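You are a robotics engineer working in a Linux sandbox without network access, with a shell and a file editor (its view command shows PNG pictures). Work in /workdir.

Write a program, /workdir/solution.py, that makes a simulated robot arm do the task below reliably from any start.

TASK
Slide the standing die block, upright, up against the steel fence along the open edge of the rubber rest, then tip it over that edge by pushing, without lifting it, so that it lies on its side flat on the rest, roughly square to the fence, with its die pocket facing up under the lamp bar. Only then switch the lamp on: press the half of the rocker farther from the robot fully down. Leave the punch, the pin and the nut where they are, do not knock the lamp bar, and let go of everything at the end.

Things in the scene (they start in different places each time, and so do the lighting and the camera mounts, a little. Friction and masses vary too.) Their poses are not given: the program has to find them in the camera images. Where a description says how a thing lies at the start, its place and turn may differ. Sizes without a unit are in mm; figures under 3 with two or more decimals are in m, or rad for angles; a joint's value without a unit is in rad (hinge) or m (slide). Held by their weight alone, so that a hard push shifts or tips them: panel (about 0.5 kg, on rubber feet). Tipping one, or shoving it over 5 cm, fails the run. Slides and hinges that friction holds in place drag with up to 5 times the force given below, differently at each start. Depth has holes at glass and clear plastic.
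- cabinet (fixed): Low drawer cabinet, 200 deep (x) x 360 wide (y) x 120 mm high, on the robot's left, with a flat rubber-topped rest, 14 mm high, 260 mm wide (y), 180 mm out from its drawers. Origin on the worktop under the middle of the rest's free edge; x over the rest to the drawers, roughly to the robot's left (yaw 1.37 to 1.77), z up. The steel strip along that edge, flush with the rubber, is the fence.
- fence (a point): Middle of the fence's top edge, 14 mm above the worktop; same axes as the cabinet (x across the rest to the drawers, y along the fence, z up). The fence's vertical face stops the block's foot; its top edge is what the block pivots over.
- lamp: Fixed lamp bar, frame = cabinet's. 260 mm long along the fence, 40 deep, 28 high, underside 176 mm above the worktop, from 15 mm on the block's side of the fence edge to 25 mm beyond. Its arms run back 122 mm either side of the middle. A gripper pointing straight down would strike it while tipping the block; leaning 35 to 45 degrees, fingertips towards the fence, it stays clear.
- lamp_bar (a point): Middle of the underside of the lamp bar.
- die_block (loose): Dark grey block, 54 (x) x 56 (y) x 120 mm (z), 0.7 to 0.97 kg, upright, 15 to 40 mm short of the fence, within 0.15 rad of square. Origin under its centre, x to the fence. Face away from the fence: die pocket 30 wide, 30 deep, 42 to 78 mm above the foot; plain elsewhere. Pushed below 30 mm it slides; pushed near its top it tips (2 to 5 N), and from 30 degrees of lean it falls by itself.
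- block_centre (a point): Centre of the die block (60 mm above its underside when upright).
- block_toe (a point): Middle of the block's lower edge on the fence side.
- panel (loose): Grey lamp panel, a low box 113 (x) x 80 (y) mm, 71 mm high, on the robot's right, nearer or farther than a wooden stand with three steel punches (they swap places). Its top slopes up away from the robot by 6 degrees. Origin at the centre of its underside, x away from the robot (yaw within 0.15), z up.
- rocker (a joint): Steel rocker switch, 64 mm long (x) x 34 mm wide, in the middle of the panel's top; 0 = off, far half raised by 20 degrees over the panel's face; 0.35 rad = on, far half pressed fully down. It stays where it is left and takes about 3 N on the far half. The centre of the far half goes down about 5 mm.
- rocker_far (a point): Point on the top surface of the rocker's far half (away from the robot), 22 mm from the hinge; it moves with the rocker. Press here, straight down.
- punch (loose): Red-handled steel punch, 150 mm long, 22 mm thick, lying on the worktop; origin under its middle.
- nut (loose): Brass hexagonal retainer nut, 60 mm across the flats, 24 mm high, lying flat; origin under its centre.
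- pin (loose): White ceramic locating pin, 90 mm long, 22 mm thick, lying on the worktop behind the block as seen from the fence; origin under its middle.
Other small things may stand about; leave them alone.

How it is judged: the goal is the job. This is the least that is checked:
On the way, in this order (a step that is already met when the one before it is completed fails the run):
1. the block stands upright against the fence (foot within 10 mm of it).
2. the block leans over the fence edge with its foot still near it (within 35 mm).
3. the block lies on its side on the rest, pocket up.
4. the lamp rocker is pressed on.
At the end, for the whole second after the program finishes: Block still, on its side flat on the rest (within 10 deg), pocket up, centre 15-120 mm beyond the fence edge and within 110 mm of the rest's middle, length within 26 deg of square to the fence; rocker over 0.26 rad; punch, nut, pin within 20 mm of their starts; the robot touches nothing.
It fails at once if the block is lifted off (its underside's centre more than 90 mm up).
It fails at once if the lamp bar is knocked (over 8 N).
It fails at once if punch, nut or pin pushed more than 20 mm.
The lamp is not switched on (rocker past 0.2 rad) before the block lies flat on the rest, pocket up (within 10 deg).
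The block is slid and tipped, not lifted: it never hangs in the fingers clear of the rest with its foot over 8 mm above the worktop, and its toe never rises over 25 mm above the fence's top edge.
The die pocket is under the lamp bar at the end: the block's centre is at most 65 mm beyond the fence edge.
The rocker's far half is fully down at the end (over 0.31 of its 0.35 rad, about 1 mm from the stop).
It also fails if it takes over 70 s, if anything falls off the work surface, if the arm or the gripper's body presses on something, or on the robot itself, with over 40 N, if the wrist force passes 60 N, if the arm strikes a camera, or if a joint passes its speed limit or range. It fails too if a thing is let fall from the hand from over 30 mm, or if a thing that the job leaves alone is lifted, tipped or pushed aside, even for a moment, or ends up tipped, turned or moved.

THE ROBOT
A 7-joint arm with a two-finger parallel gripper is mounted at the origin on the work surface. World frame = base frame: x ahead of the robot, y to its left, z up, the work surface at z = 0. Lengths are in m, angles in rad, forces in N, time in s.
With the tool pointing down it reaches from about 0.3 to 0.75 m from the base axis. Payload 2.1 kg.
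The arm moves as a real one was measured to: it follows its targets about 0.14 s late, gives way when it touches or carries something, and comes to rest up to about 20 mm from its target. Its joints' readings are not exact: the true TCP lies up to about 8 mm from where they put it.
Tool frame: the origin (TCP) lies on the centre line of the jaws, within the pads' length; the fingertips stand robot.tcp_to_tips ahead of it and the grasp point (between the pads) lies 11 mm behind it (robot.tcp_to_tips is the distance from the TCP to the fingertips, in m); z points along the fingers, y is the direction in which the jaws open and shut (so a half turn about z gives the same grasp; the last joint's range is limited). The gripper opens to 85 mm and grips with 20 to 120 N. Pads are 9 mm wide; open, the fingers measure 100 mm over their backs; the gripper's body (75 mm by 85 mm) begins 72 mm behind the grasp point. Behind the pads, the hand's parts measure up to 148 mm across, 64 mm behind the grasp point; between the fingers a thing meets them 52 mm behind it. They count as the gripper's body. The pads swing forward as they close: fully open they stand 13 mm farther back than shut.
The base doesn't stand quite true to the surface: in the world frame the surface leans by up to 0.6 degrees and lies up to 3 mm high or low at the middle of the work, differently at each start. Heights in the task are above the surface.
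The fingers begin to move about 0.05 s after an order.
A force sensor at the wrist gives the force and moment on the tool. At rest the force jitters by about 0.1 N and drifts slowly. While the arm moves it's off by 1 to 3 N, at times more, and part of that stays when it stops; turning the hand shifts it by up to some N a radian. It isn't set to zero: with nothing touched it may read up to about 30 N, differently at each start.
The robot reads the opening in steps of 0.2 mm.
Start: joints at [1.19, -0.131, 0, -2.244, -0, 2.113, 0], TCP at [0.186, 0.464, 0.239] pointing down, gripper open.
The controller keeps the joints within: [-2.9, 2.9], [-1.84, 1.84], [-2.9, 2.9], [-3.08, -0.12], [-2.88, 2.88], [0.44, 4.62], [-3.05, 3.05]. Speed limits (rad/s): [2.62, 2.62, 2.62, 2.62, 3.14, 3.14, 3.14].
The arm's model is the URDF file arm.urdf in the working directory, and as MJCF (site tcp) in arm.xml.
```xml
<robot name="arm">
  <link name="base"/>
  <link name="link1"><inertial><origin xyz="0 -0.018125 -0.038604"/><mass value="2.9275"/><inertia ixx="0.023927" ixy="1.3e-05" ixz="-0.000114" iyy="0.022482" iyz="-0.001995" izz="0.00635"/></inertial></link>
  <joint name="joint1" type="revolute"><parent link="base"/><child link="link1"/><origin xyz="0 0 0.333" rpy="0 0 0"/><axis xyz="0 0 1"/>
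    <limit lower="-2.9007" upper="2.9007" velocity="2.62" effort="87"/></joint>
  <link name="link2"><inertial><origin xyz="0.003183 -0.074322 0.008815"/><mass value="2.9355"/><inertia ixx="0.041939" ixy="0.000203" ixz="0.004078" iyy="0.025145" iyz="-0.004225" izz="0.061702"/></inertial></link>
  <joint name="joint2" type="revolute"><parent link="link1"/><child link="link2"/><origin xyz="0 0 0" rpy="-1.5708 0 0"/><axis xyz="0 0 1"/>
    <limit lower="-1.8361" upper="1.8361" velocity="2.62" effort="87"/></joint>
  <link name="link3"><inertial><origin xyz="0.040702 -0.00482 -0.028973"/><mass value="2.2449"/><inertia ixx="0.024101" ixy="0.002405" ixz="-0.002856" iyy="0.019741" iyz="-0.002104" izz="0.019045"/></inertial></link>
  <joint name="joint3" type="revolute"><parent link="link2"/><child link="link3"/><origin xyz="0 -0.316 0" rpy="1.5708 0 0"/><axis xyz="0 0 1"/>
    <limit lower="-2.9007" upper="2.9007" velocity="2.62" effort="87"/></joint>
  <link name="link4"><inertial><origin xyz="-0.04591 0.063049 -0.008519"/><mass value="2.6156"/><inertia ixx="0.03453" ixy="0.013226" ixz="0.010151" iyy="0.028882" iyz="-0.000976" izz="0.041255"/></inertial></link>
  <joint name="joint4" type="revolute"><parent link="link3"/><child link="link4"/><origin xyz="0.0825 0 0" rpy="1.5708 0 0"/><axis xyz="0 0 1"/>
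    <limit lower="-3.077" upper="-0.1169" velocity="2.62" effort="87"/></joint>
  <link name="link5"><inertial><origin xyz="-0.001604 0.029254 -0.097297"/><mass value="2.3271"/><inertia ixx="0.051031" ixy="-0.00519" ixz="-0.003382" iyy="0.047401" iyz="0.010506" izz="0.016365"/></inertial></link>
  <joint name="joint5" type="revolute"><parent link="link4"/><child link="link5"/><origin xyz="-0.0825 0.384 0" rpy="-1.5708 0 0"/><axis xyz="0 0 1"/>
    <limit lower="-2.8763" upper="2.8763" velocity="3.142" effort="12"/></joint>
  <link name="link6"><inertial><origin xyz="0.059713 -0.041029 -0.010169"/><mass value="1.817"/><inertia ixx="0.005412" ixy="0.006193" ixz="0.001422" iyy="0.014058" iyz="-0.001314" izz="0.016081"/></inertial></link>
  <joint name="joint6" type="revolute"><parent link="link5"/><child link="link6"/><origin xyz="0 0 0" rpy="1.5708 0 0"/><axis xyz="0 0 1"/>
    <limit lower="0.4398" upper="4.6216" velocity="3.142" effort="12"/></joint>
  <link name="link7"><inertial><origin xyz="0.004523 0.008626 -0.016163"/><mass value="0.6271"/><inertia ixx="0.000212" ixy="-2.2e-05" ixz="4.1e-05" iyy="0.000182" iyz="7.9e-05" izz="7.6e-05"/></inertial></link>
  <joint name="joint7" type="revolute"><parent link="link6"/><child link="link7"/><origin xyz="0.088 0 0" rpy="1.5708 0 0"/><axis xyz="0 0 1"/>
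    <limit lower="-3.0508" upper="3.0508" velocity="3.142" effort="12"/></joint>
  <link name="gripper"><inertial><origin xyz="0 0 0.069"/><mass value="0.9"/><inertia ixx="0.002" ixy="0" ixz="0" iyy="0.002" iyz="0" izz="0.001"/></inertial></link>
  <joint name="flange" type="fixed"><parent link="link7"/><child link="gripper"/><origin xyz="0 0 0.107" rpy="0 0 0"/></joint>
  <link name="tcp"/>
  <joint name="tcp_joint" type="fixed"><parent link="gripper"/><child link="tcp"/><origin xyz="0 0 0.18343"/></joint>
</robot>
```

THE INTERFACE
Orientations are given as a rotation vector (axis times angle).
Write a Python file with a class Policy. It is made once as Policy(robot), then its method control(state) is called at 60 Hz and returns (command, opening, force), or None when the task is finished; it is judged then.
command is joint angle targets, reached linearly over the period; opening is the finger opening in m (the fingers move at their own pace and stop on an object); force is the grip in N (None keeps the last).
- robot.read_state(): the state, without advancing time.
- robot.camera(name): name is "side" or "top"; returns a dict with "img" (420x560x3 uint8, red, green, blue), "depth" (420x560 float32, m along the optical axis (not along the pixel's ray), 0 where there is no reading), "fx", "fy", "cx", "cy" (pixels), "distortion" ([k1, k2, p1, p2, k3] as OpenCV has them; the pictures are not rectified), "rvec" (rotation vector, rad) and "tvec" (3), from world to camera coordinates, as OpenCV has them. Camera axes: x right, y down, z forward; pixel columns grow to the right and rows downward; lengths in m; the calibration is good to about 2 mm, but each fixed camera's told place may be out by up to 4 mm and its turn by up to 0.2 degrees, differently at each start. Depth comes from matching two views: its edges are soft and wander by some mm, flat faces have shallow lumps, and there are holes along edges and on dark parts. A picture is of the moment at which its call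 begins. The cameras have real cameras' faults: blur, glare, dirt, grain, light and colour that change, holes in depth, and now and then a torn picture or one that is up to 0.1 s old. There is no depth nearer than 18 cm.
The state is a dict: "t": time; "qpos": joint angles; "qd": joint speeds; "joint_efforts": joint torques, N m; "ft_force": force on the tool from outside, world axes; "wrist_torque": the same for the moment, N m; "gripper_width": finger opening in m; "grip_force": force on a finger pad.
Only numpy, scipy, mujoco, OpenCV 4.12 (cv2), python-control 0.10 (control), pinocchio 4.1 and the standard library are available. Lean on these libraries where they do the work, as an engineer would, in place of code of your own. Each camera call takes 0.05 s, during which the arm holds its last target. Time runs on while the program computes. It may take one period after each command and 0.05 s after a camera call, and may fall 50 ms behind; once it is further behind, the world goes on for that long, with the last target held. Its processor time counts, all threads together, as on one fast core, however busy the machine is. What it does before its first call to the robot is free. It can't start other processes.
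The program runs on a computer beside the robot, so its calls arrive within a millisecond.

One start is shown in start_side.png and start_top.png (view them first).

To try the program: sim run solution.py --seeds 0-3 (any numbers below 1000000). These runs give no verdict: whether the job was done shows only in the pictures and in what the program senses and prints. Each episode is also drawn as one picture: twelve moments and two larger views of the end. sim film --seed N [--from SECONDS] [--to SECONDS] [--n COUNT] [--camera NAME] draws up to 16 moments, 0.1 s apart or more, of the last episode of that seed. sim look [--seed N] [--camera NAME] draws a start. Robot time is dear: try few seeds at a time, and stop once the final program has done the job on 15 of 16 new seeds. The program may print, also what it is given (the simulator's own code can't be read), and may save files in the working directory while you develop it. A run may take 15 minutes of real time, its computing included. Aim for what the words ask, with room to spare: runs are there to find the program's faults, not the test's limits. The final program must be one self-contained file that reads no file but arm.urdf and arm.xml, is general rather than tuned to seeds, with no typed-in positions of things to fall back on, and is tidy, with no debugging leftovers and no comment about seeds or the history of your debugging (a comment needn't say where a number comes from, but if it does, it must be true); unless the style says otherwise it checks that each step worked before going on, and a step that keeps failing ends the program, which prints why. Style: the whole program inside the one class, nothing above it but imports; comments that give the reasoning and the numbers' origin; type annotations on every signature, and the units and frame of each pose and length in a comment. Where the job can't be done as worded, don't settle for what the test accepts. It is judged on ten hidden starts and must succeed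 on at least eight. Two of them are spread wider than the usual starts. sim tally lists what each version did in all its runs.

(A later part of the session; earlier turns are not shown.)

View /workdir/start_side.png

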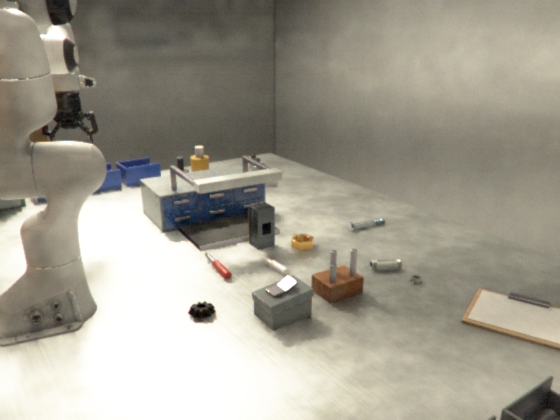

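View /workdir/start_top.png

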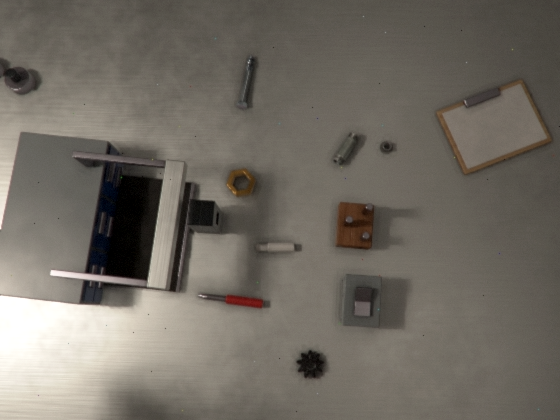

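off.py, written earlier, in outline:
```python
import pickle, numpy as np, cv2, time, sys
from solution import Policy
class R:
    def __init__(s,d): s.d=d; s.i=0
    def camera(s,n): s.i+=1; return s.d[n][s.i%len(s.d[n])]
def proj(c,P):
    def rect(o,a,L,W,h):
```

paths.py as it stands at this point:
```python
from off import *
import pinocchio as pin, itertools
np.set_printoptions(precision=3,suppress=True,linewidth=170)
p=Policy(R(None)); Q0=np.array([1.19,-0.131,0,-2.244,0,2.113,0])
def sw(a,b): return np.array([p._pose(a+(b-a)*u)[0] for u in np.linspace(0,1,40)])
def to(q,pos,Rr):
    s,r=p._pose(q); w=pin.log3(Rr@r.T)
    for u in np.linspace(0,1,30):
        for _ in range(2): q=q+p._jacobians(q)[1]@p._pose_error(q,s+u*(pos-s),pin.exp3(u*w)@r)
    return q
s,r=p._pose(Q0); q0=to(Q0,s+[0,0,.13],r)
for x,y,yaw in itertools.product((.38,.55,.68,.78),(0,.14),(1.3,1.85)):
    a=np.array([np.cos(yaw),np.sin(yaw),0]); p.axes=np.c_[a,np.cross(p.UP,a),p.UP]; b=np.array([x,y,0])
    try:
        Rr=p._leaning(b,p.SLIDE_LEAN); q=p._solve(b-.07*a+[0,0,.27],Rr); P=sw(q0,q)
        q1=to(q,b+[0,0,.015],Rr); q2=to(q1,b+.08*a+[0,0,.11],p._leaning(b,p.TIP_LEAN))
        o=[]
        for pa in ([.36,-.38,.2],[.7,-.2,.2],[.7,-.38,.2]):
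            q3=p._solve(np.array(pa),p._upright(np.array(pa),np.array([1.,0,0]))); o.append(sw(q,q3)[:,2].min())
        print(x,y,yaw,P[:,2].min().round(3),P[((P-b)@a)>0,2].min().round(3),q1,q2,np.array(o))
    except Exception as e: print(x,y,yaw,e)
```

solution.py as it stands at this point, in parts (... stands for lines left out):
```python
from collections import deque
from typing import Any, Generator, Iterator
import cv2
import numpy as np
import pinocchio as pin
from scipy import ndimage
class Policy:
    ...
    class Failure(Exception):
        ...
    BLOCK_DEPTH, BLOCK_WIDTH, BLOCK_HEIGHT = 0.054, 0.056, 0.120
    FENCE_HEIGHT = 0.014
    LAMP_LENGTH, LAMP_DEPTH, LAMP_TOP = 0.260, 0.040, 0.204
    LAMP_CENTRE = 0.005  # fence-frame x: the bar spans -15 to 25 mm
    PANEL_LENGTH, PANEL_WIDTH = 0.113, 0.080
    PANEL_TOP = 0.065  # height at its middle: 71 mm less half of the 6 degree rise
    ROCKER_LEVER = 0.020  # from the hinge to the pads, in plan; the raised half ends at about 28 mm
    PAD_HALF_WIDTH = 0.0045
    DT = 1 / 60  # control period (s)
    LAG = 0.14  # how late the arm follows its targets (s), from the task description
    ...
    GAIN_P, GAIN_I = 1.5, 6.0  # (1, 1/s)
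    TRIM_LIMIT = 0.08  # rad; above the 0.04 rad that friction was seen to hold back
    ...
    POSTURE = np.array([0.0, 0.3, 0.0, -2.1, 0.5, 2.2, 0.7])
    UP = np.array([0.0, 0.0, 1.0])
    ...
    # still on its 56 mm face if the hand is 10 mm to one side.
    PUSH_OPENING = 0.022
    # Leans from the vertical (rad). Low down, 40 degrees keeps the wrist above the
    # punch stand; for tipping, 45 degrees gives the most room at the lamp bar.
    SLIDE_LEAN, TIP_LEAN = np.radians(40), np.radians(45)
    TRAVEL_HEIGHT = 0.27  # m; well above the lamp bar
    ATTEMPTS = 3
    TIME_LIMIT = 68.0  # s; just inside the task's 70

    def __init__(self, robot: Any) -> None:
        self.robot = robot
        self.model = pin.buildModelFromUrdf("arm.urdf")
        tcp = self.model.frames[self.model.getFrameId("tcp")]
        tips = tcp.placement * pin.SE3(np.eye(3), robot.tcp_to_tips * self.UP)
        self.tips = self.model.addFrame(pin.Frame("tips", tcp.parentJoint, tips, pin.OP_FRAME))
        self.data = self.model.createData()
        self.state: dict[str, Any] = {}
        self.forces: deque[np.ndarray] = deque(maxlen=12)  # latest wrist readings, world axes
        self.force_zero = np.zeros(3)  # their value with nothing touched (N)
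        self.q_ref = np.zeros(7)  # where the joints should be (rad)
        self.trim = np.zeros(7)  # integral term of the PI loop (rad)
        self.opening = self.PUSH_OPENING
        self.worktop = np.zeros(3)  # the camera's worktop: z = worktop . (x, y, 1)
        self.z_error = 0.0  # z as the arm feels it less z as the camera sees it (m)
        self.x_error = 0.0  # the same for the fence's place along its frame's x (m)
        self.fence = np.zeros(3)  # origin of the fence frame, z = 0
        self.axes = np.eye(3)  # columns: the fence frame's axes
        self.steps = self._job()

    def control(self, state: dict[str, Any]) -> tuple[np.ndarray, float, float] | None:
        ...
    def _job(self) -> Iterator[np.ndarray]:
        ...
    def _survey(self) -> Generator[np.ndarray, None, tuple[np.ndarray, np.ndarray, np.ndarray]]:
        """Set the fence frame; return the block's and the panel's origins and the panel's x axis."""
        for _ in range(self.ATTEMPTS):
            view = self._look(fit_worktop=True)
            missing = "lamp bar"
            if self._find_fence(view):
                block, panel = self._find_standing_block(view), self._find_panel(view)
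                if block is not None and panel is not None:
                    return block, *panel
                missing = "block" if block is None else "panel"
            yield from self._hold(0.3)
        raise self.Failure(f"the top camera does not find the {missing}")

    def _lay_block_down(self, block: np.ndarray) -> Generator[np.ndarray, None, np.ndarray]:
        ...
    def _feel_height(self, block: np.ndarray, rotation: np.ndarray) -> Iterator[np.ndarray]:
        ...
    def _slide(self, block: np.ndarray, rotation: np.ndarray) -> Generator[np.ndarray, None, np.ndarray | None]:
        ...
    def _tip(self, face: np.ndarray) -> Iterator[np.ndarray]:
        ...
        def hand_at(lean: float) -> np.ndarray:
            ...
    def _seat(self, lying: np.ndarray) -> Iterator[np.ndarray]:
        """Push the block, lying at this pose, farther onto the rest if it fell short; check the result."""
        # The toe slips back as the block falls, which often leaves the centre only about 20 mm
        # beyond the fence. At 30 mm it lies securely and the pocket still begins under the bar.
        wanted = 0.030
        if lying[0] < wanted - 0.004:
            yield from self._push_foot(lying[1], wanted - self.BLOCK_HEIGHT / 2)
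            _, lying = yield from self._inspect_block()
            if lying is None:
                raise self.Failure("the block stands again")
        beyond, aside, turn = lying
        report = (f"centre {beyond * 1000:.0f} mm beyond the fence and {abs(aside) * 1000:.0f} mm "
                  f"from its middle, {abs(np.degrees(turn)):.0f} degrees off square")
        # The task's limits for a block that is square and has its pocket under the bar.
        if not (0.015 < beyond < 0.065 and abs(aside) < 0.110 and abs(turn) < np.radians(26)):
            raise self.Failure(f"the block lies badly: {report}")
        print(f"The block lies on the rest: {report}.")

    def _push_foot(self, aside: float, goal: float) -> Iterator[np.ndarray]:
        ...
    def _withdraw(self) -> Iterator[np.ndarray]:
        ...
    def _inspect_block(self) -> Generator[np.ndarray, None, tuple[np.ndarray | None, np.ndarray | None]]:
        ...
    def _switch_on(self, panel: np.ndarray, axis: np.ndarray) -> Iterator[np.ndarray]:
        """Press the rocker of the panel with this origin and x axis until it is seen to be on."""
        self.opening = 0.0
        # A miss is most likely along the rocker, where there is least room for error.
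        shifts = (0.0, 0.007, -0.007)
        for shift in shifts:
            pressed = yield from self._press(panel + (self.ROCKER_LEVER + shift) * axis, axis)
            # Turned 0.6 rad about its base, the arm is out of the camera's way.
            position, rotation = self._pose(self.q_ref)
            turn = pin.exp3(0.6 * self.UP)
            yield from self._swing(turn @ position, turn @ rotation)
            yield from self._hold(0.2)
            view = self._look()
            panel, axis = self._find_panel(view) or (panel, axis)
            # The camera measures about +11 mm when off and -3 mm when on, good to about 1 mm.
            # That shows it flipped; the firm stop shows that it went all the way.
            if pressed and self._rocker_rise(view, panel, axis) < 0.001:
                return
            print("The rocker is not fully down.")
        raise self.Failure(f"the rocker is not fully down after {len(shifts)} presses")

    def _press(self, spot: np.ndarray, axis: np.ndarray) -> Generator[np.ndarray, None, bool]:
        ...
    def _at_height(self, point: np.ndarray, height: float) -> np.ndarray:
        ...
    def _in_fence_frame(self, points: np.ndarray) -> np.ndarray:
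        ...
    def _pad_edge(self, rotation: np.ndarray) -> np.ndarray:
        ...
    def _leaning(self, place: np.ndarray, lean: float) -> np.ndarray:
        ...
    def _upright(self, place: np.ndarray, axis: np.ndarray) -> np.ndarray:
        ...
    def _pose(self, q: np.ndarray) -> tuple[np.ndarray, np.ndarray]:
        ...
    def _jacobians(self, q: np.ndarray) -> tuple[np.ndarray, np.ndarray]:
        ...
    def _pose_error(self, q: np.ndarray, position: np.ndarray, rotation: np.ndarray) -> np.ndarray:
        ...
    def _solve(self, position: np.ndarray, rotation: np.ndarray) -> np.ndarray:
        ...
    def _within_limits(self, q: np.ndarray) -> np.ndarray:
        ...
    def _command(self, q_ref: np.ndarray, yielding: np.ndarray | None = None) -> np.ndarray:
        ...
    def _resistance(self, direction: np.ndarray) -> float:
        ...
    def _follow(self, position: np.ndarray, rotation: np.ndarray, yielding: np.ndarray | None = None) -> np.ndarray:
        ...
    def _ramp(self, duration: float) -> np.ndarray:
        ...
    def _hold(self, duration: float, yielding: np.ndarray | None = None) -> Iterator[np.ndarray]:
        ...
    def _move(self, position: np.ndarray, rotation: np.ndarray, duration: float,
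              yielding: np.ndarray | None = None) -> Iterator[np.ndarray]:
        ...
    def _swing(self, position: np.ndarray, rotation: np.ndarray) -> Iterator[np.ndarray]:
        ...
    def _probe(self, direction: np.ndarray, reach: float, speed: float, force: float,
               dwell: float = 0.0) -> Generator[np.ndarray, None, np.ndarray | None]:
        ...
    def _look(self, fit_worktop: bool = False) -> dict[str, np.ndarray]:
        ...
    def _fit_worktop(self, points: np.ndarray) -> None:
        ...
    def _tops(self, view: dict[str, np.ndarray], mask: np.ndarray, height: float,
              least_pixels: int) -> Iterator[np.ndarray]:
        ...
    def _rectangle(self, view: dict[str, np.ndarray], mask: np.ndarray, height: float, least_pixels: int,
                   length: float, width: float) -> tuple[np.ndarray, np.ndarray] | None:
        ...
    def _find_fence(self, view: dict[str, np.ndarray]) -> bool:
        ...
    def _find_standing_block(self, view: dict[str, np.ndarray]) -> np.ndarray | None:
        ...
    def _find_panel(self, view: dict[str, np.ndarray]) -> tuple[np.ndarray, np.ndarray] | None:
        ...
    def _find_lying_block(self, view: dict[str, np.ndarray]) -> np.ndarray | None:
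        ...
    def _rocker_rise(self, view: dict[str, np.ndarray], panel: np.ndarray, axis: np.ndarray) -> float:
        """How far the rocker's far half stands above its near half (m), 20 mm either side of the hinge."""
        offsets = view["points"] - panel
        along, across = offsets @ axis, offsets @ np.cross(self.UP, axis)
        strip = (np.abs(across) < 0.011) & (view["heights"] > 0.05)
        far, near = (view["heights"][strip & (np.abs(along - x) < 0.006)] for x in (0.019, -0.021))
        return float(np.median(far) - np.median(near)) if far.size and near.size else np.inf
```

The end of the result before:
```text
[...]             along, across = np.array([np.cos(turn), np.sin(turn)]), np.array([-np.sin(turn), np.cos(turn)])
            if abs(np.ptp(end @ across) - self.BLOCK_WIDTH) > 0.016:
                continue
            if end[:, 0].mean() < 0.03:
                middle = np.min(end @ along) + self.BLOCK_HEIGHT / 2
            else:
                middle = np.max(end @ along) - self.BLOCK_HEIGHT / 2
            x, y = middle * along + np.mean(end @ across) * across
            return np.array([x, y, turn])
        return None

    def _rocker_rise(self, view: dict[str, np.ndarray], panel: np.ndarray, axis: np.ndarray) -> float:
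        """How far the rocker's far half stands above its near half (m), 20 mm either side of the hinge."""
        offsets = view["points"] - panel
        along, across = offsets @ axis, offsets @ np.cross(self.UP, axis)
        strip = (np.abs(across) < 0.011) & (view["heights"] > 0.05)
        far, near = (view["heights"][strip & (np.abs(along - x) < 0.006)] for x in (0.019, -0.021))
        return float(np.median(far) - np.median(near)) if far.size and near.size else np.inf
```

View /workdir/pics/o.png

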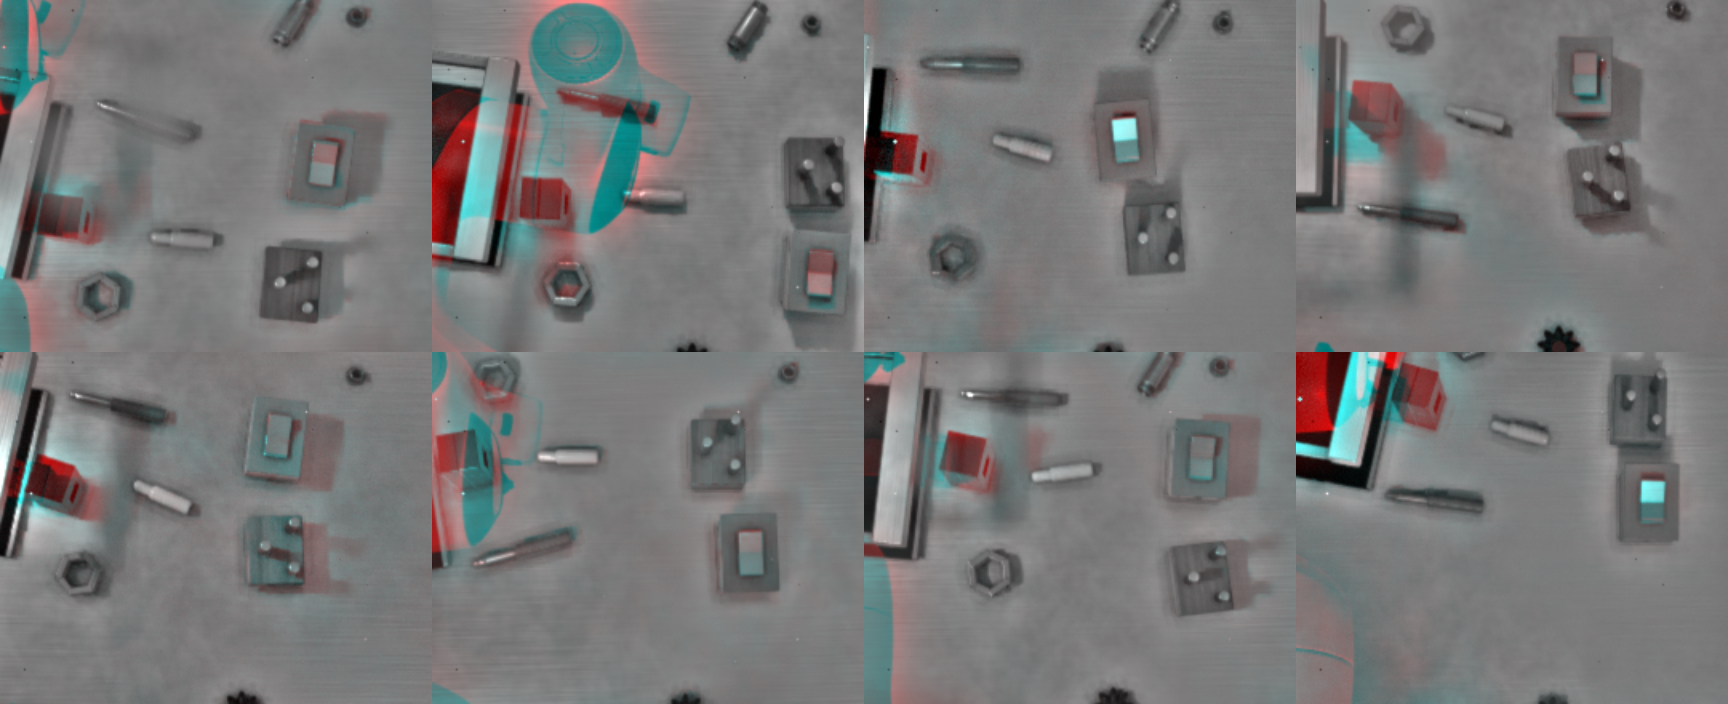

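```bash
cd /workdir; sed -i 's/"the block stands again"/"the block is no longer seen lying on the rest"/' solution.py
sed -i 's/(.38,.55,.68,.78),(0,.14),(1.3,1.85)/(.34,.72,.75,.77),(-.02,.14),(1.3,1.8)/' paths.py; python paths.py; sim run solution.py --seeds 100-107
```

```text
0.34 -0.02 1.3 0.27 0.279 [-0.225  0.103 -0.235 -2.745  1.096  2.323  0.396] [-0.155 -0.22  -0.157 -2.832  1.051  2.238  0.695] [0.2 0.2 0.2]
0.34 -0.02 1.8 0.27 0.276 [-0.209  0.235 -0.209 -2.526  0.715  2.143  0.332] [-0.155 -0.084 -0.168 -2.659  0.705  1.989  0.531] [0.2 0.2 0.2]
0.34 0.14 1.3 0.27 0.294 [ 0.076  0.038  0.013 -2.844  1.608  2.496  0.409] [ 0.171 -0.234  0.106 -2.86   1.536  2.47   0.767] [0.2 0.2 0.2]
0.34 0.14 1.8 0.27 0.28 [ 0.023  0.16  -0.011 -2.655  1.031  2.318  0.442] [ 0.095 -0.129  0.058 -2.732  1.051  2.183  0.674] [0.2 0.2 0.2]
0.72 -0.02 1.3 0.27 0.278 [-0.229  0.74   0.021 -1.713  1.109  2.375  0.672] [-0.171  0.606  0.058 -1.726  1.106  2.324  0.811] [0.2   0.2   0.199]
0.72 -0.02 1.8 0.27 0.281 [-0.348  0.989  0.115 -1.244  0.667  1.948  0.634] [-0.322  0.77   0.171 -1.43   0.727  1.91   0.7  ] [0.2   0.198 0.191]
0.72 0.14 1.3 0.27 0.281 [-0.041  0.702  0.138 -1.808  1.312  2.638  0.625] [ 0.03   0.598  0.156 -1.769  1.247  2.591  0.818] [0.2 0.2 0.2]
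0.72 0.14 1.8 0.27 0.28 [-0.13   0.875  0.129 -1.478  0.84   2.197  0.621] [-0.093  0.702  0.184 -1.573  0.88   2.145  0.716] [0.2   0.198 0.193]
0.75 -0.02 1.3 0.27 0.279 [-0.239  0.778  0.06  -1.669  1.197  2.456  0.538] [-0.177  0.648  0.092 -1.679  1.175  2.407  0.687] [0.2 0.2 0.2]
0.75 -0.02 1.8 0.27 0.281 [-0.379  1.038  0.168 -1.191  0.697  2.007  0.549] [-0.358  0.816  0.226 -1.387  0.754  1.976  0.611] [0.2   0.197 0.189]
0.75 0.14 1.3 0.27 0.283 [-0.053  0.756  0.176 -1.736  1.422  2.712  0.454] [ 0.026  0.655  0.185 -1.699  1.325  2.669  0.671] [0.2 0.2 0.2]
0.75 0.14 1.8 0.27 0.278 [-0.154  0.922  0.165 -1.425  0.894  2.254  0.51 ] [-0.116  0.749  0.218 -1.525  0.926  2.206  0.604] [0.2   0.197 0.192]
0.77 -0.02 1.3 0.27 0.279 [-0.248  0.81   0.09  -1.631  1.26   2.504  0.44 ] [-0.183  0.682  0.116 -1.64   1.225  2.459  0.596] [0.2   0.2   0.199]
0.77 -0.02 1.8 0.27 0.28 [-0.391  1.077  0.193 -1.145  0.725  2.037  0.488] [-0.371  0.852  0.252 -1.351  0.779  2.012  0.546] [0.2   0.194 0.186]
0.77 0.14 1.3 0.27 0.284 [-0.062  0.8    0.196 -1.671  1.418  2.735  0.431] [ 0.021  0.702  0.197 -1.632  1.315  2.69   0.653] [0.2 0.2 0.2]
0.77 0.14 1.8 0.27 0.278 [-0.163  0.973  0.182 -1.347  0.887  2.257  0.501] [-0.125  0.799  0.234 -1.454  0.918  2.213  0.591] [0.2   0.196 0.192]
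seed 100: ran (47.95 s)
  peaks (forces smoothed over 0.04 s; joint_speed as a share of its limit): {'wrist_N': 28.82, 'joint_speed': 0.46}
  printed:
    The block lies on the rest: centre 29 mm beyond the fence and 0 mm from its middle, 2 degrees off square.
    Done: the block lies on the rest and the lamp is on.
seed 101: ran (48.73 s, 0.05 s of it while the program computed)
  peaks (forces smoothed over 0.04 s; joint_speed as a share of its limit): {'wrist_N': 28.08, 'joint_speed': 0.46}
  printed:
    The block lies on the rest: centre 32 mm beyond the fence and 31 mm from its middle, 0 degrees off square.
    Done: the block lies on the rest and the lamp is on.
seed 102: ran (38.52 s)
  peaks (forces smoothed over 0.04 s; joint_speed as a share of its limit): {'wrist_N': 28.51, 'joint_speed': 0.46}
  printed:
    The block lies on the rest: centre 26 mm beyond the fence and 0 mm from its middle, 3 degrees off square.
    Done: the block lies on the rest and the lamp is on.
seed 103: ran (47.3 s, 0.05 s of it while the program computed)
  peaks (forces smoothed over 0.04 s; joint_speed as a share of its limit): {'wrist_N': 29.99, 'joint_speed': 0.46}
  printed:
    The block lies on the rest: centre 33 mm beyond the fence and 36 mm from its middle, 1 degrees off square.
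    Done: the block lies on the rest and the lamp is on.
seed 104: ran (48.35 s)
  peaks (forces smoothed over 0.04 s; joint_speed as a share of its limit): {'wrist_N': 28.76, 'joint_speed': 0.45}
  printed:
    The block lies on the rest: centre 34 mm beyond the fence and 25 mm from its middle, 5 degrees off square.
    Done: the block lies on the rest and the lamp is on.
seed 105: ran (38.17 s)
  peaks (forces smoothed over 0.04 s; joint_speed as a share of its limit): {'wrist_N': 28.68, 'joint_speed': 0.46}
  printed:
    The block lies on the rest: centre 27 mm beyond the fence and 21 mm from its middle, 3 degrees off square.
    Done: the block lies on the rest and the lamp is on.
seed 106: ran (47.67 s)
  peaks (forces smoothed over 0.04 s; joint_speed as a share of its limit): {'wrist_N': 28.45, 'joint_speed': 0.46}
  printed:
    The block lies on the rest: centre 32 mm beyond the fence and 29 mm from its middle, 7 degrees off square.
    Done: the block lies on the rest and the lamp is on.
seed 107: ran (69.32 s)
  peaks (forces smoothed over 0.04 s; joint_speed as a share of its limit): {'wrist_N': 29.36, 'joint_speed': 0.47}
  printed:
    The block lies on the rest: centre 34 mm beyond the fence and 51 mm from its middle, 5 degrees off square.
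    The rocker is not fully down.
    The rocker is not fully down.
    Stopped: the time is up.
seed 100 drawn, picture: /workdir/pics/film_27_100.png
seed 101 drawn, picture: /workdir/pics/film_27_101.png
seed 102 drawn, picture: /workdir/pics/film_27_102.png
seed 103 drawn, picture: /workdir/pics/film_27_103.png
seed 104 drawn, picture: /workdir/pics/film_27_104.png
seed 105 drawn, picture: /workdir/pics/film_27_105.png
seed 106 drawn, picture: /workdir/pics/film_27_106.png
seed 107 drawn, picture: /workdir/pics/film_27_107.png
8 run
```

```bash
cd /workdir; cat solution.py dbg_tail.py > dbg.py; sim run dbg.py --seeds 107
```

View /workdir/pics/film_27_107.png

```text
seed 107: ran (69.45 s, 0.08 s of it while the program computed)
  peaks (forces smoothed over 0.04 s; joint_speed as a share of its limit): {'wrist_N': 29.36, 'joint_speed': 0.47}
  printed:
    probe t=8.0 (array([ 0.5399, -0.0882,  0.1248]), array([-0.0518, -0.0426,  0.1248]), 'h 0.1290') zerr 0.0000
    probe t=15.4 (array([ 0.5402, -0.0955,  0.018 ]), array([-0.0591, -0.0423,  0.018 ]), 'h 0.0161') zerr 0.0061
    lying [ 0.0228 -0.0491 -0.0827] xerr -0.0017
    probe t=32.1 None zerr 0.0061
    lying [ 0.0342 -0.0505 -0.0827] xerr -0.0017
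    The block lies on the rest: centre 34 mm beyond the fence and 51 mm from its middle, 5 degrees off square.
    probe t=43.4 (array([ 0.5319, -0.456 ,  0.0807]), array([-0.4174, -0.0011,  0.0807]), 'h 0.0766') zerr 0.0061
    rise 0.0014 panel moved [ 0.3 -0.9  0. ]
    The rocker is not fully down.
    probe t=54.4 (array([ 0.5349, -0.4584,  0.0809]), array([-0.42  , -0.0039,  0.0809]), 'h 0.0769') zerr 0.0061
    rise 0.0020 panel moved [-0.4 -0.4  0. ]
    The rocker is not fully down.
    probe t=65.4 (array([ 0.5206, -0.4553,  0.0799]), array([-0.4156,  0.0101,  0.0799]), 'h 0.0758') zerr 0.0061
    Stopped: the time is up.
    data/r_0.4927.pkl
seed 107 drawn, picture: /workdir/pics/film_28_107.png
1 run
```

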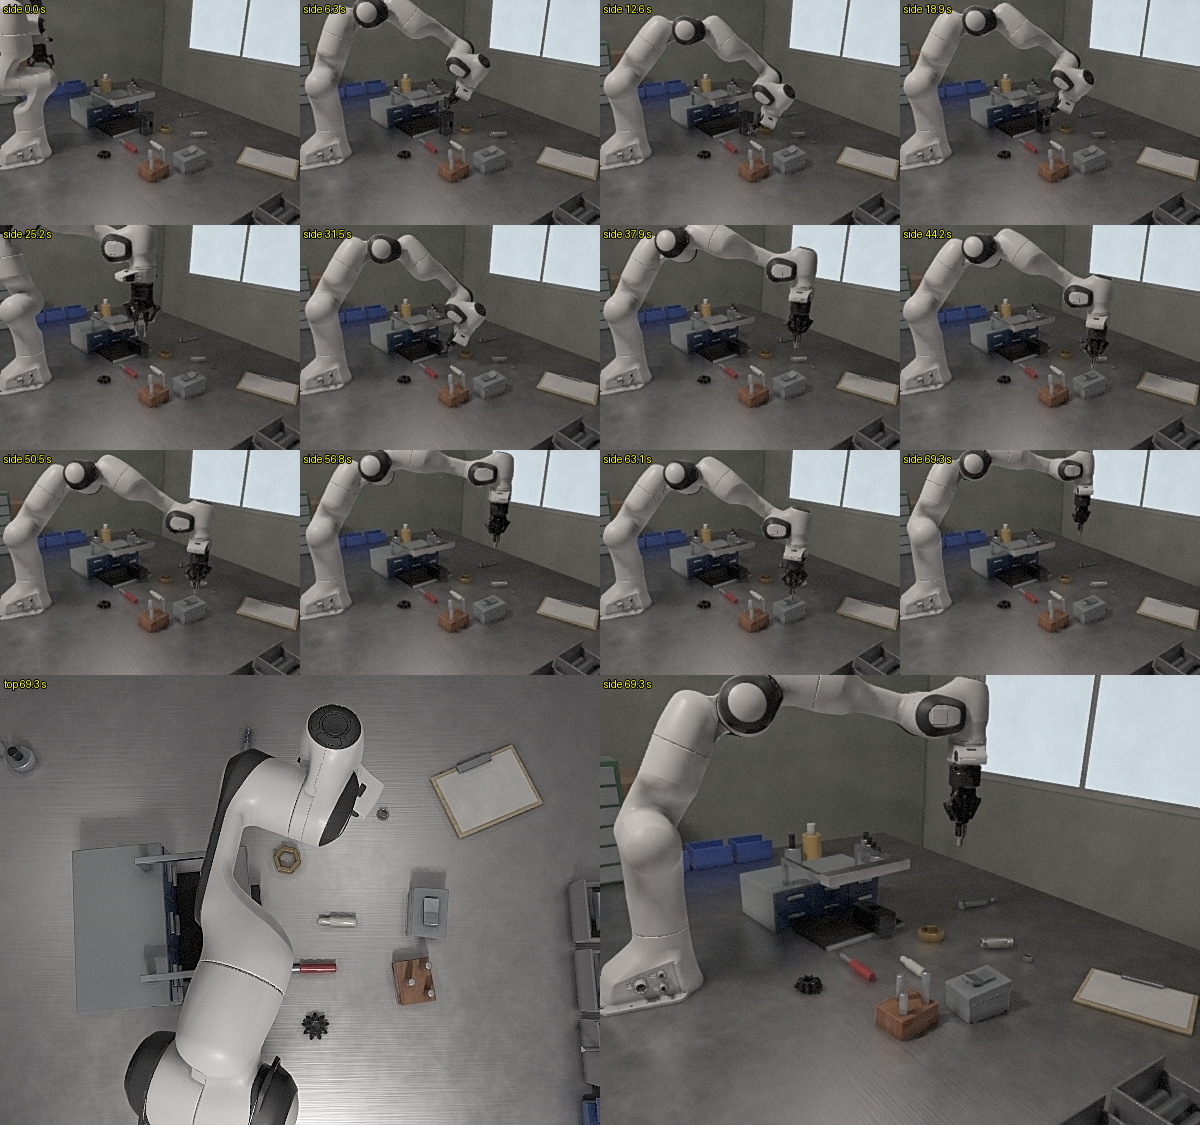

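```bash
cd /workdir; cat > st2.py <<'E'
from off import *
import glob
for fn in sorted(glob.glob('data/r_*.pkl')):
    d=pickle.load(open(fn,'rb')); sh=[c for t,n,c in d['shots'] if n=='top']
    p=Policy(R({'top':sh[:7]})); v=p._look(True); p._find_fence(v); a=p._rocker_rise(v,*p._find_panel(v))
    p.robot=R({'top':sh[-7:]}); v=p._look(); b=p._rocker_rise(v,*p._find_panel(v)); print(fn,np.round([a*1e3,b*1e3,(a-b)*1e3],1))
E
python st2.py
```

```text
data/r_0.4927.pkl [13.2  2.  11.2]
data/r_0.4938.pkl [12.8 -2.3 15.1]
data/r_0.5042.pkl [ 9.5 -2.4 11.9]
data/r_0.5470.pkl [10.8 -1.7 12.5]
data/r_0.5700.pkl [ 9.5 -3.3 12.7]
data/r_0.5910.pkl [ 9.6 -3.9 13.5]
data/r_0.5914.pkl [11.3 -0.9 12.2]
data/r_0.5948.pkl [11.7 -2.4 14. ]
data/r_0.7086.pkl [11.8 -3.7 15.5]
```

```bash
cd /workdir; python - <<'E'
s=open('solution.py').read()
def rep(a,b):
    global s
    assert s.count(a)==1,a; s=s.replace(a,b)
rep('''            # The camera measures about +11 mm when off and -3 mm when on, good to about 1 mm.
            # That shows it flipped; the firm stop shows that it went all the way.
            if pressed and self._rocker_rise(view, panel, axis) < 0.001:
                return
            print("The rocker is not fully down.")
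''','''            # A full turn of 0.35 rad lowers the rise by 14 mm, and depth lumps blur that by up to
            # 3 mm. The camera thus shows that it flipped, the firm stop that it went all the way.
            if pressed and self.rise_when_off - self._rocker_rise(view, panel, axis) > 0.008:
                return
            print("The rocker is not seen to be down.")
            if self.state["t"] > self.TIME_LIMIT - 11.0:  # a press and its check take 11 s
                raise self.Failure("there is no time to press the rocker again")
''')
rep('"the rocker is not fully down after','"the rocker is not seen to be down after')
rep('''                    return block, *panel
''','''                    self.rise_when_off = self._rocker_rise(view, *panel)
                    return block, *panel
''')
rep("        self.steps = self._job()","        self.rise_when_off = 0.0  # _rocker_rise at the start (m)\n        self.steps = self._job()")
rep("TIME_LIMIT = 68.0  # s; just inside the task's 70","TIME_LIMIT = 67.0  # s; the task's 70 less the final second of judging and a margin")
rep("else np.inf","else np.nan")
open('solution.py','w').write(s)
E
sim run solution.py --seeds 200-207
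```

```text
seed 200: ran (48.28 s)
  peaks (forces smoothed over 0.04 s; joint_speed as a share of its limit): {'wrist_N': 28.73, 'joint_speed': 0.47}
  printed:
    The block lies on the rest: centre 31 mm beyond the fence and 1 mm from its middle, 1 degrees off square.
    Done: the block lies on the rest and the lamp is on.
seed 201: ran (37.87 s)
  peaks (forces smoothed over 0.04 s; joint_speed as a share of its limit): {'wrist_N': 29.33, 'joint_speed': 0.46}
  printed:
    The block lies on the rest: centre 30 mm beyond the fence and 4 mm from its middle, 0 degrees off square.
    Done: the block lies on the rest and the lamp is on.
seed 202: ran (49.73 s)
  peaks (forces smoothed over 0.04 s; joint_speed as a share of its limit): {'wrist_N': 28.48, 'joint_speed': 0.46}
  printed:
    The block lies on the rest: centre 31 mm beyond the fence and 16 mm from its middle, 3 degrees off square.
    Done: the block lies on the rest and the lamp is on.
seed 203: ran (48.45 s, 0.05 s of it while the program computed)
  peaks (forces smoothed over 0.04 s; joint_speed as a share of its limit): {'wrist_N': 29.24, 'joint_speed': 0.45}
  printed:
    The block lies on the rest: centre 33 mm beyond the fence and 35 mm from its middle, 5 degrees off square.
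    Done: the block lies on the rest and the lamp is on.
seed 204: ran (49.33 s)
  peaks (forces smoothed over 0.04 s; joint_speed as a share of its limit): {'wrist_N': 28.89, 'joint_speed': 0.45}
  printed:
    The block lies on the rest: centre 29 mm beyond the fence and 29 mm from its middle, 0 degrees off square.
    Done: the block lies on the rest and the lamp is on.
seed 205: ran (38.43 s)
  peaks (forces smoothed over 0.04 s; joint_speed as a share of its limit): {'wrist_N': 29.26, 'joint_speed': 0.46}
  printed:
    The block lies on the rest: centre 26 mm beyond the fence and 30 mm from its middle, 5 degrees off square.
    Done: the block lies on the rest and the lamp is on.
seed 206: ran (47.95 s, 0.05 s of it while the program computed)
  peaks (forces smoothed over 0.04 s; joint_speed as a share of its limit): {'wrist_N': 29.54, 'joint_speed': 0.46}
  printed:
    The block lies on the rest: centre 35 mm beyond the fence and 38 mm from its middle, 3 degrees off square.
    Done: the block lies on the rest and the lamp is on.
seed 207: ran (48.23 s)
  peaks (forces smoothed over 0.04 s; joint_speed as a share of its limit): {'wrist_N': 28.86, 'joint_speed': 0.46}
  printed:
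    The block lies on the rest: centre 35 mm beyond the fence and 0 mm from its middle, 0 degrees off square.
    Done: the block lies on the rest and the lamp is on.
seed 200 drawn, picture: /workdir/pics/film_36_200.png
seed 201 drawn, picture: /workdir/pics/film_36_201.png
seed 202 drawn, picture: /workdir/pics/film_36_202.png
seed 203 drawn, picture: /workdir/pics/film_36_203.png
seed 204 drawn, picture: /workdir/pics/film_36_204.png
seed 205 drawn, picture: /workdir/pics/film_36_205.png
seed 206 drawn, picture: /workdir/pics/film_36_206.png
seed 207 drawn, picture: /workdir/pics/film_36_207.png
8 run
```

```bash
cd /workdir; sim run solution.py --seeds 208-215; sim tally
python - <<'E'
import cv2,glob,numpy as np
for g in (0,8):
    o=[]
    for s in range(200+g,208+g):
        im=cv2.imread(glob.glob(f'pics/film_*_{s}.png')[0])
        a=cv2.resize(im[675+120:675+360,600+130:600+450],None,fx=1.9,fy=1.9,interpolation=cv2.INTER_CUBIC)
        a=(255*(a/255)**.75).astype(np.uint8); cv2.putText(a,str(s),(5,20),0,.7,(0,255,255),2); o.append(a)
    o.append(o[0]*0)
    cv2.imwrite(f'pics/end{g}.png',np.vstack([np.hstack(o[i:i+3]) for i in(0,3,6)]))
E
```

View /workdir/pics/end0.png

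View /workdir/pics/end8.png

```text
seed 208: ran (47.68 s)
  peaks (forces smoothed over 0.04 s; joint_speed as a share of its limit): {'wrist_N': 28.55, 'joint_speed': 0.46}
  printed:
    The block lies on the rest: centre 29 mm beyond the fence and 20 mm from its middle, 6 degrees off square.
    Done: the block lies on the rest and the lamp is on.
seed 209: ran (48.68 s)
  peaks (forces smoothed over 0.04 s; joint_speed as a share of its limit): {'wrist_N': 28.59, 'joint_speed': 0.46}
  printed:
    The block lies on the rest: centre 29 mm beyond the fence and 15 mm from its middle, 1 degrees off square.
    Done: the block lies on the rest and the lamp is on.
seed 210: ran (49.38 s)
  peaks (forces smoothed over 0.04 s; joint_speed as a share of its limit): {'wrist_N': 28.62, 'joint_speed': 0.46}
  printed:
    The block lies on the rest: centre 33 mm beyond the fence and 4 mm from its middle, 1 degrees off square.
    Done: the block lies on the rest and the lamp is on.
seed 211: ran (38.5 s, 0.05 s of it while the program computed)
  peaks (forces smoothed over 0.04 s; joint_speed as a share of its limit): {'wrist_N': 29.32, 'joint_speed': 0.46}
  printed:
    The block lies on the rest: centre 26 mm beyond the fence and 45 mm from its middle, 0 degrees off square.
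    Done: the block lies on the rest and the lamp is on.
seed 212: ran (48.9 s)
  peaks (forces smoothed over 0.04 s; joint_speed as a share of its limit): {'wrist_N': 28.75, 'joint_speed': 0.46}
  printed:
    The block lies on the rest: centre 31 mm beyond the fence and 45 mm from its middle, 6 degrees off square.
    Done: the block lies on the rest and the lamp is on.
seed 213: ran (47.98 s)
  peaks (forces smoothed over 0.04 s; joint_speed as a share of its limit): {'wrist_N': 29.49, 'joint_speed': 0.46}
  printed:
    The block lies on the rest: centre 33 mm beyond the fence and 34 mm from its middle, 0 degrees off square.
    Done: the block lies on the rest and the lamp is on.
seed 214: ran (49.43 s)
  peaks (forces smoothed over 0.04 s; joint_speed as a share of its limit): {'wrist_N': 28.87, 'joint_speed': 0.5}
  printed:
    The block lies on the rest: centre 34 mm beyond the fence and 31 mm from its middle, 2 degrees off square.
    Done: the block lies on the rest and the lamp is on.
seed 215: ran (48.57 s)
  peaks (forces smoothed over 0.04 s; joint_speed as a share of its limit): {'wrist_N': 29.1, 'joint_speed': 0.48}
  printed:
    The block lies on the rest: centre 32 mm beyond the fence and 42 mm from its middle, 2 degrees off square.
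    Done: the block lies on the rest and the lamp is on.
seed 208 drawn, picture: /workdir/pics/film_44_208.png
seed 209 drawn, picture: /workdir/pics/film_44_209.png
seed 210 drawn, picture: /workdir/pics/film_44_210.png
seed 211 drawn, picture: /workdir/pics/film_44_211.png
seed 212 drawn, picture: /workdir/pics/film_44_212.png
seed 213 drawn, picture: /workdir/pics/film_44_213.png
seed 214 drawn, picture: /workdir/pics/film_44_214.png
seed 215 drawn, picture: /workdir/pics/film_44_215.png
8 run
version 1, grab.py: 8 runs, on seeds 0-7; peak wrist force 0 N, highest fall 0 mm, largest shift of a thing to be left alone 0 mm
version 2, idt.py: 1 runs, on seeds 0; peak wrist force 2 N, highest fall 0 mm, largest shift of a thing to be left alone 0 mm
version 3, dbg.py: 1 runs, on seeds 0; peak wrist force 29 N, highest fall 2 mm, largest shift of a thing to be left alone 0 mm
version 4, dbg.py: 4 runs, on seeds 1-4; peak wrist force 29 N, highest fall 2 mm, largest shift of a thing to be left alone 0 mm
version 5, dbg.py: 4 runs, on seeds 3-6; peak wrist force 29 N, highest fall 2 mm, largest shift of a thing to be left alone 0 mm
version 6, fault.py: 1 runs, on seeds 7; peak wrist force 30 N, highest fall 1 mm, largest shift of a thing to be left alone 0 mm
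version 7, solution.py: 8 runs, on seeds 100-107; peak wrist force 30 N, highest fall 1 mm, largest shift of a thing to be left alone 0 mm
version 8, dbg.py: 1 runs, on seeds 107; peak wrist force 29 N, highest fall 1 mm, largest shift of a thing to be left alone 0 mm
version 9, solution.py as it stands: 16 runs, on seeds 200-215; peak wrist force 30 N, highest fall 2 mm, largest shift of a thing to be left alone 0 mm
```

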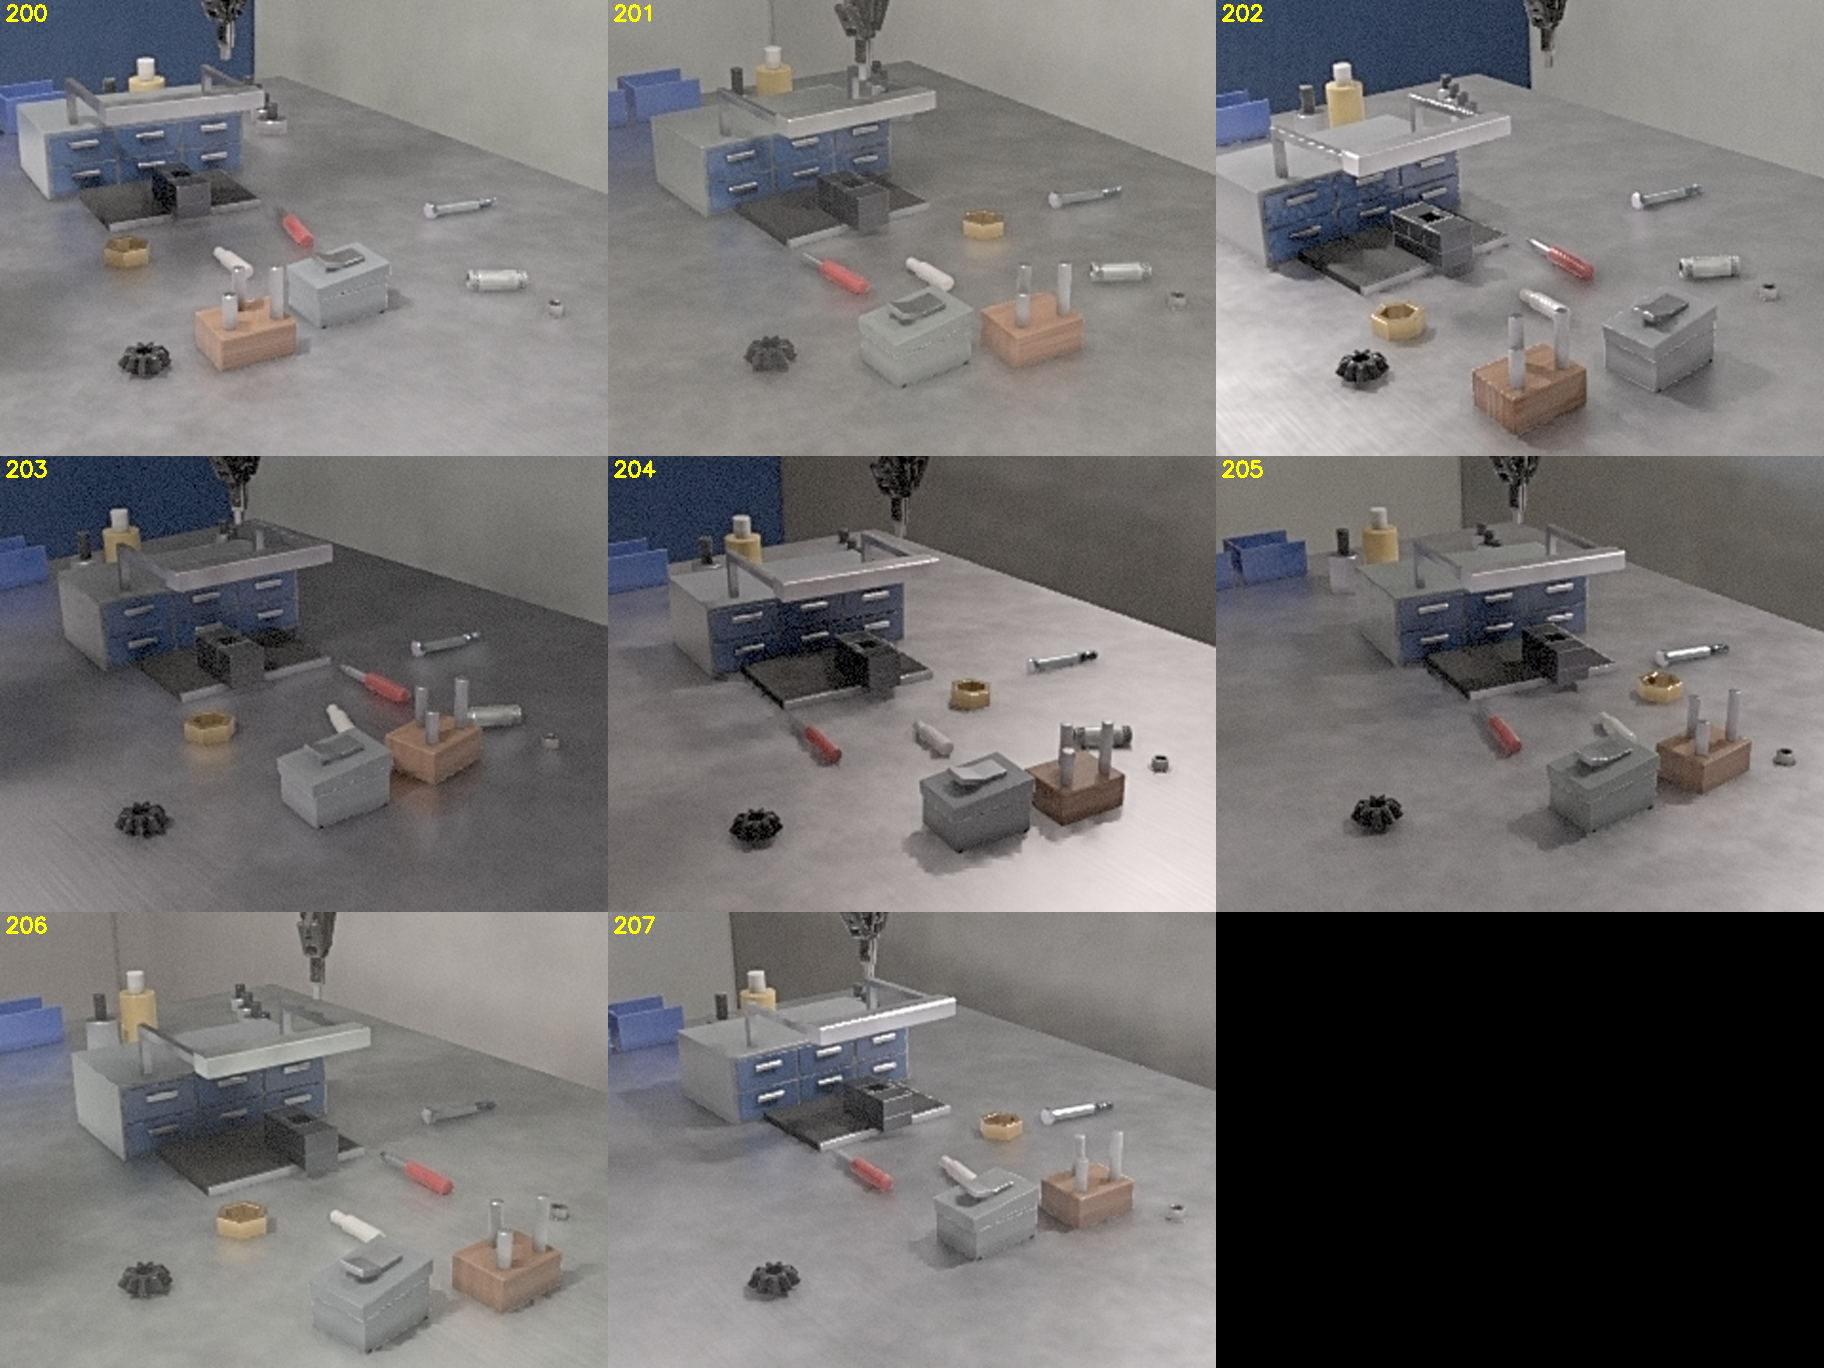

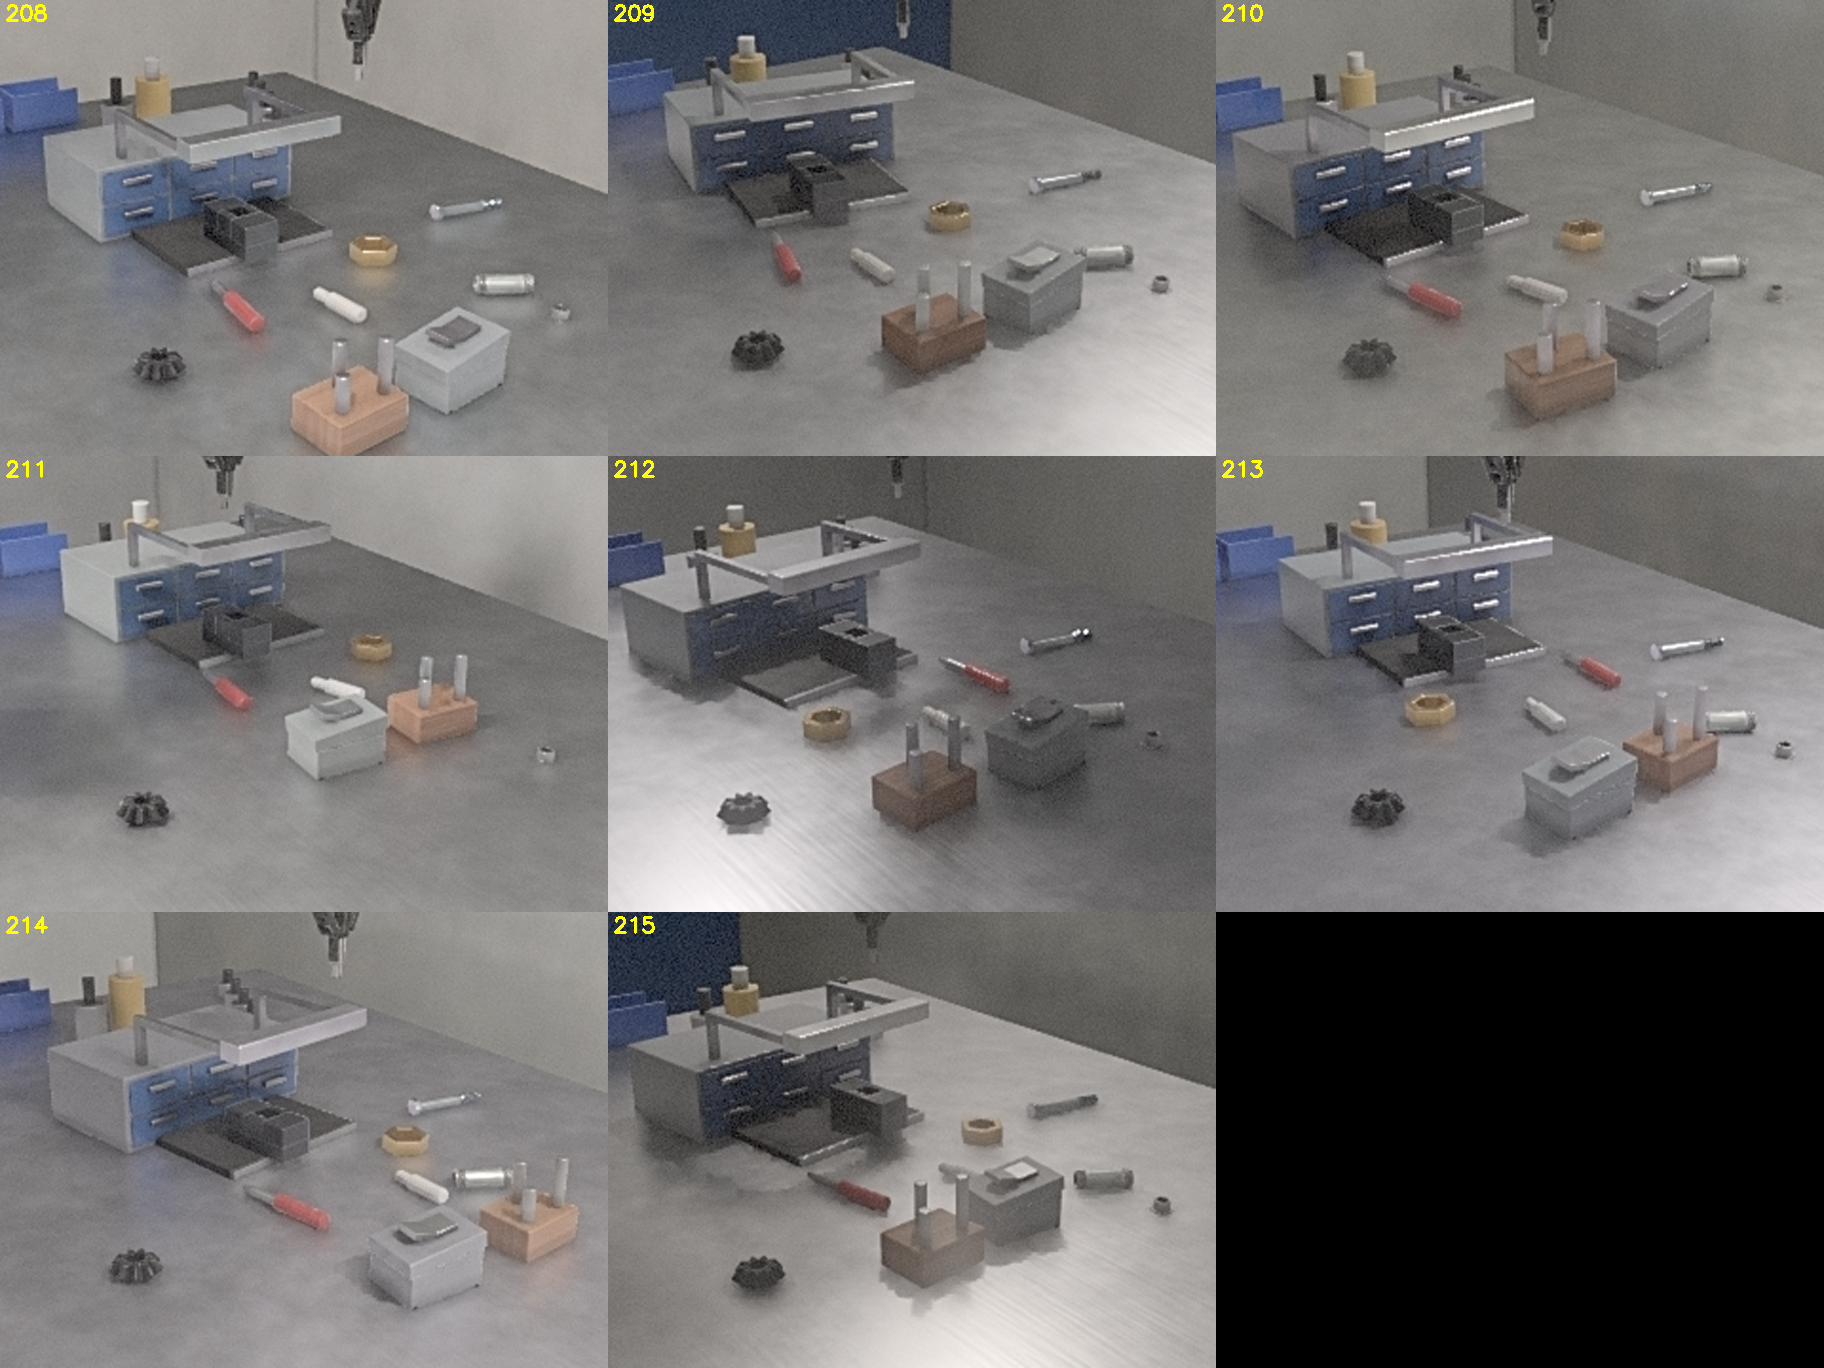

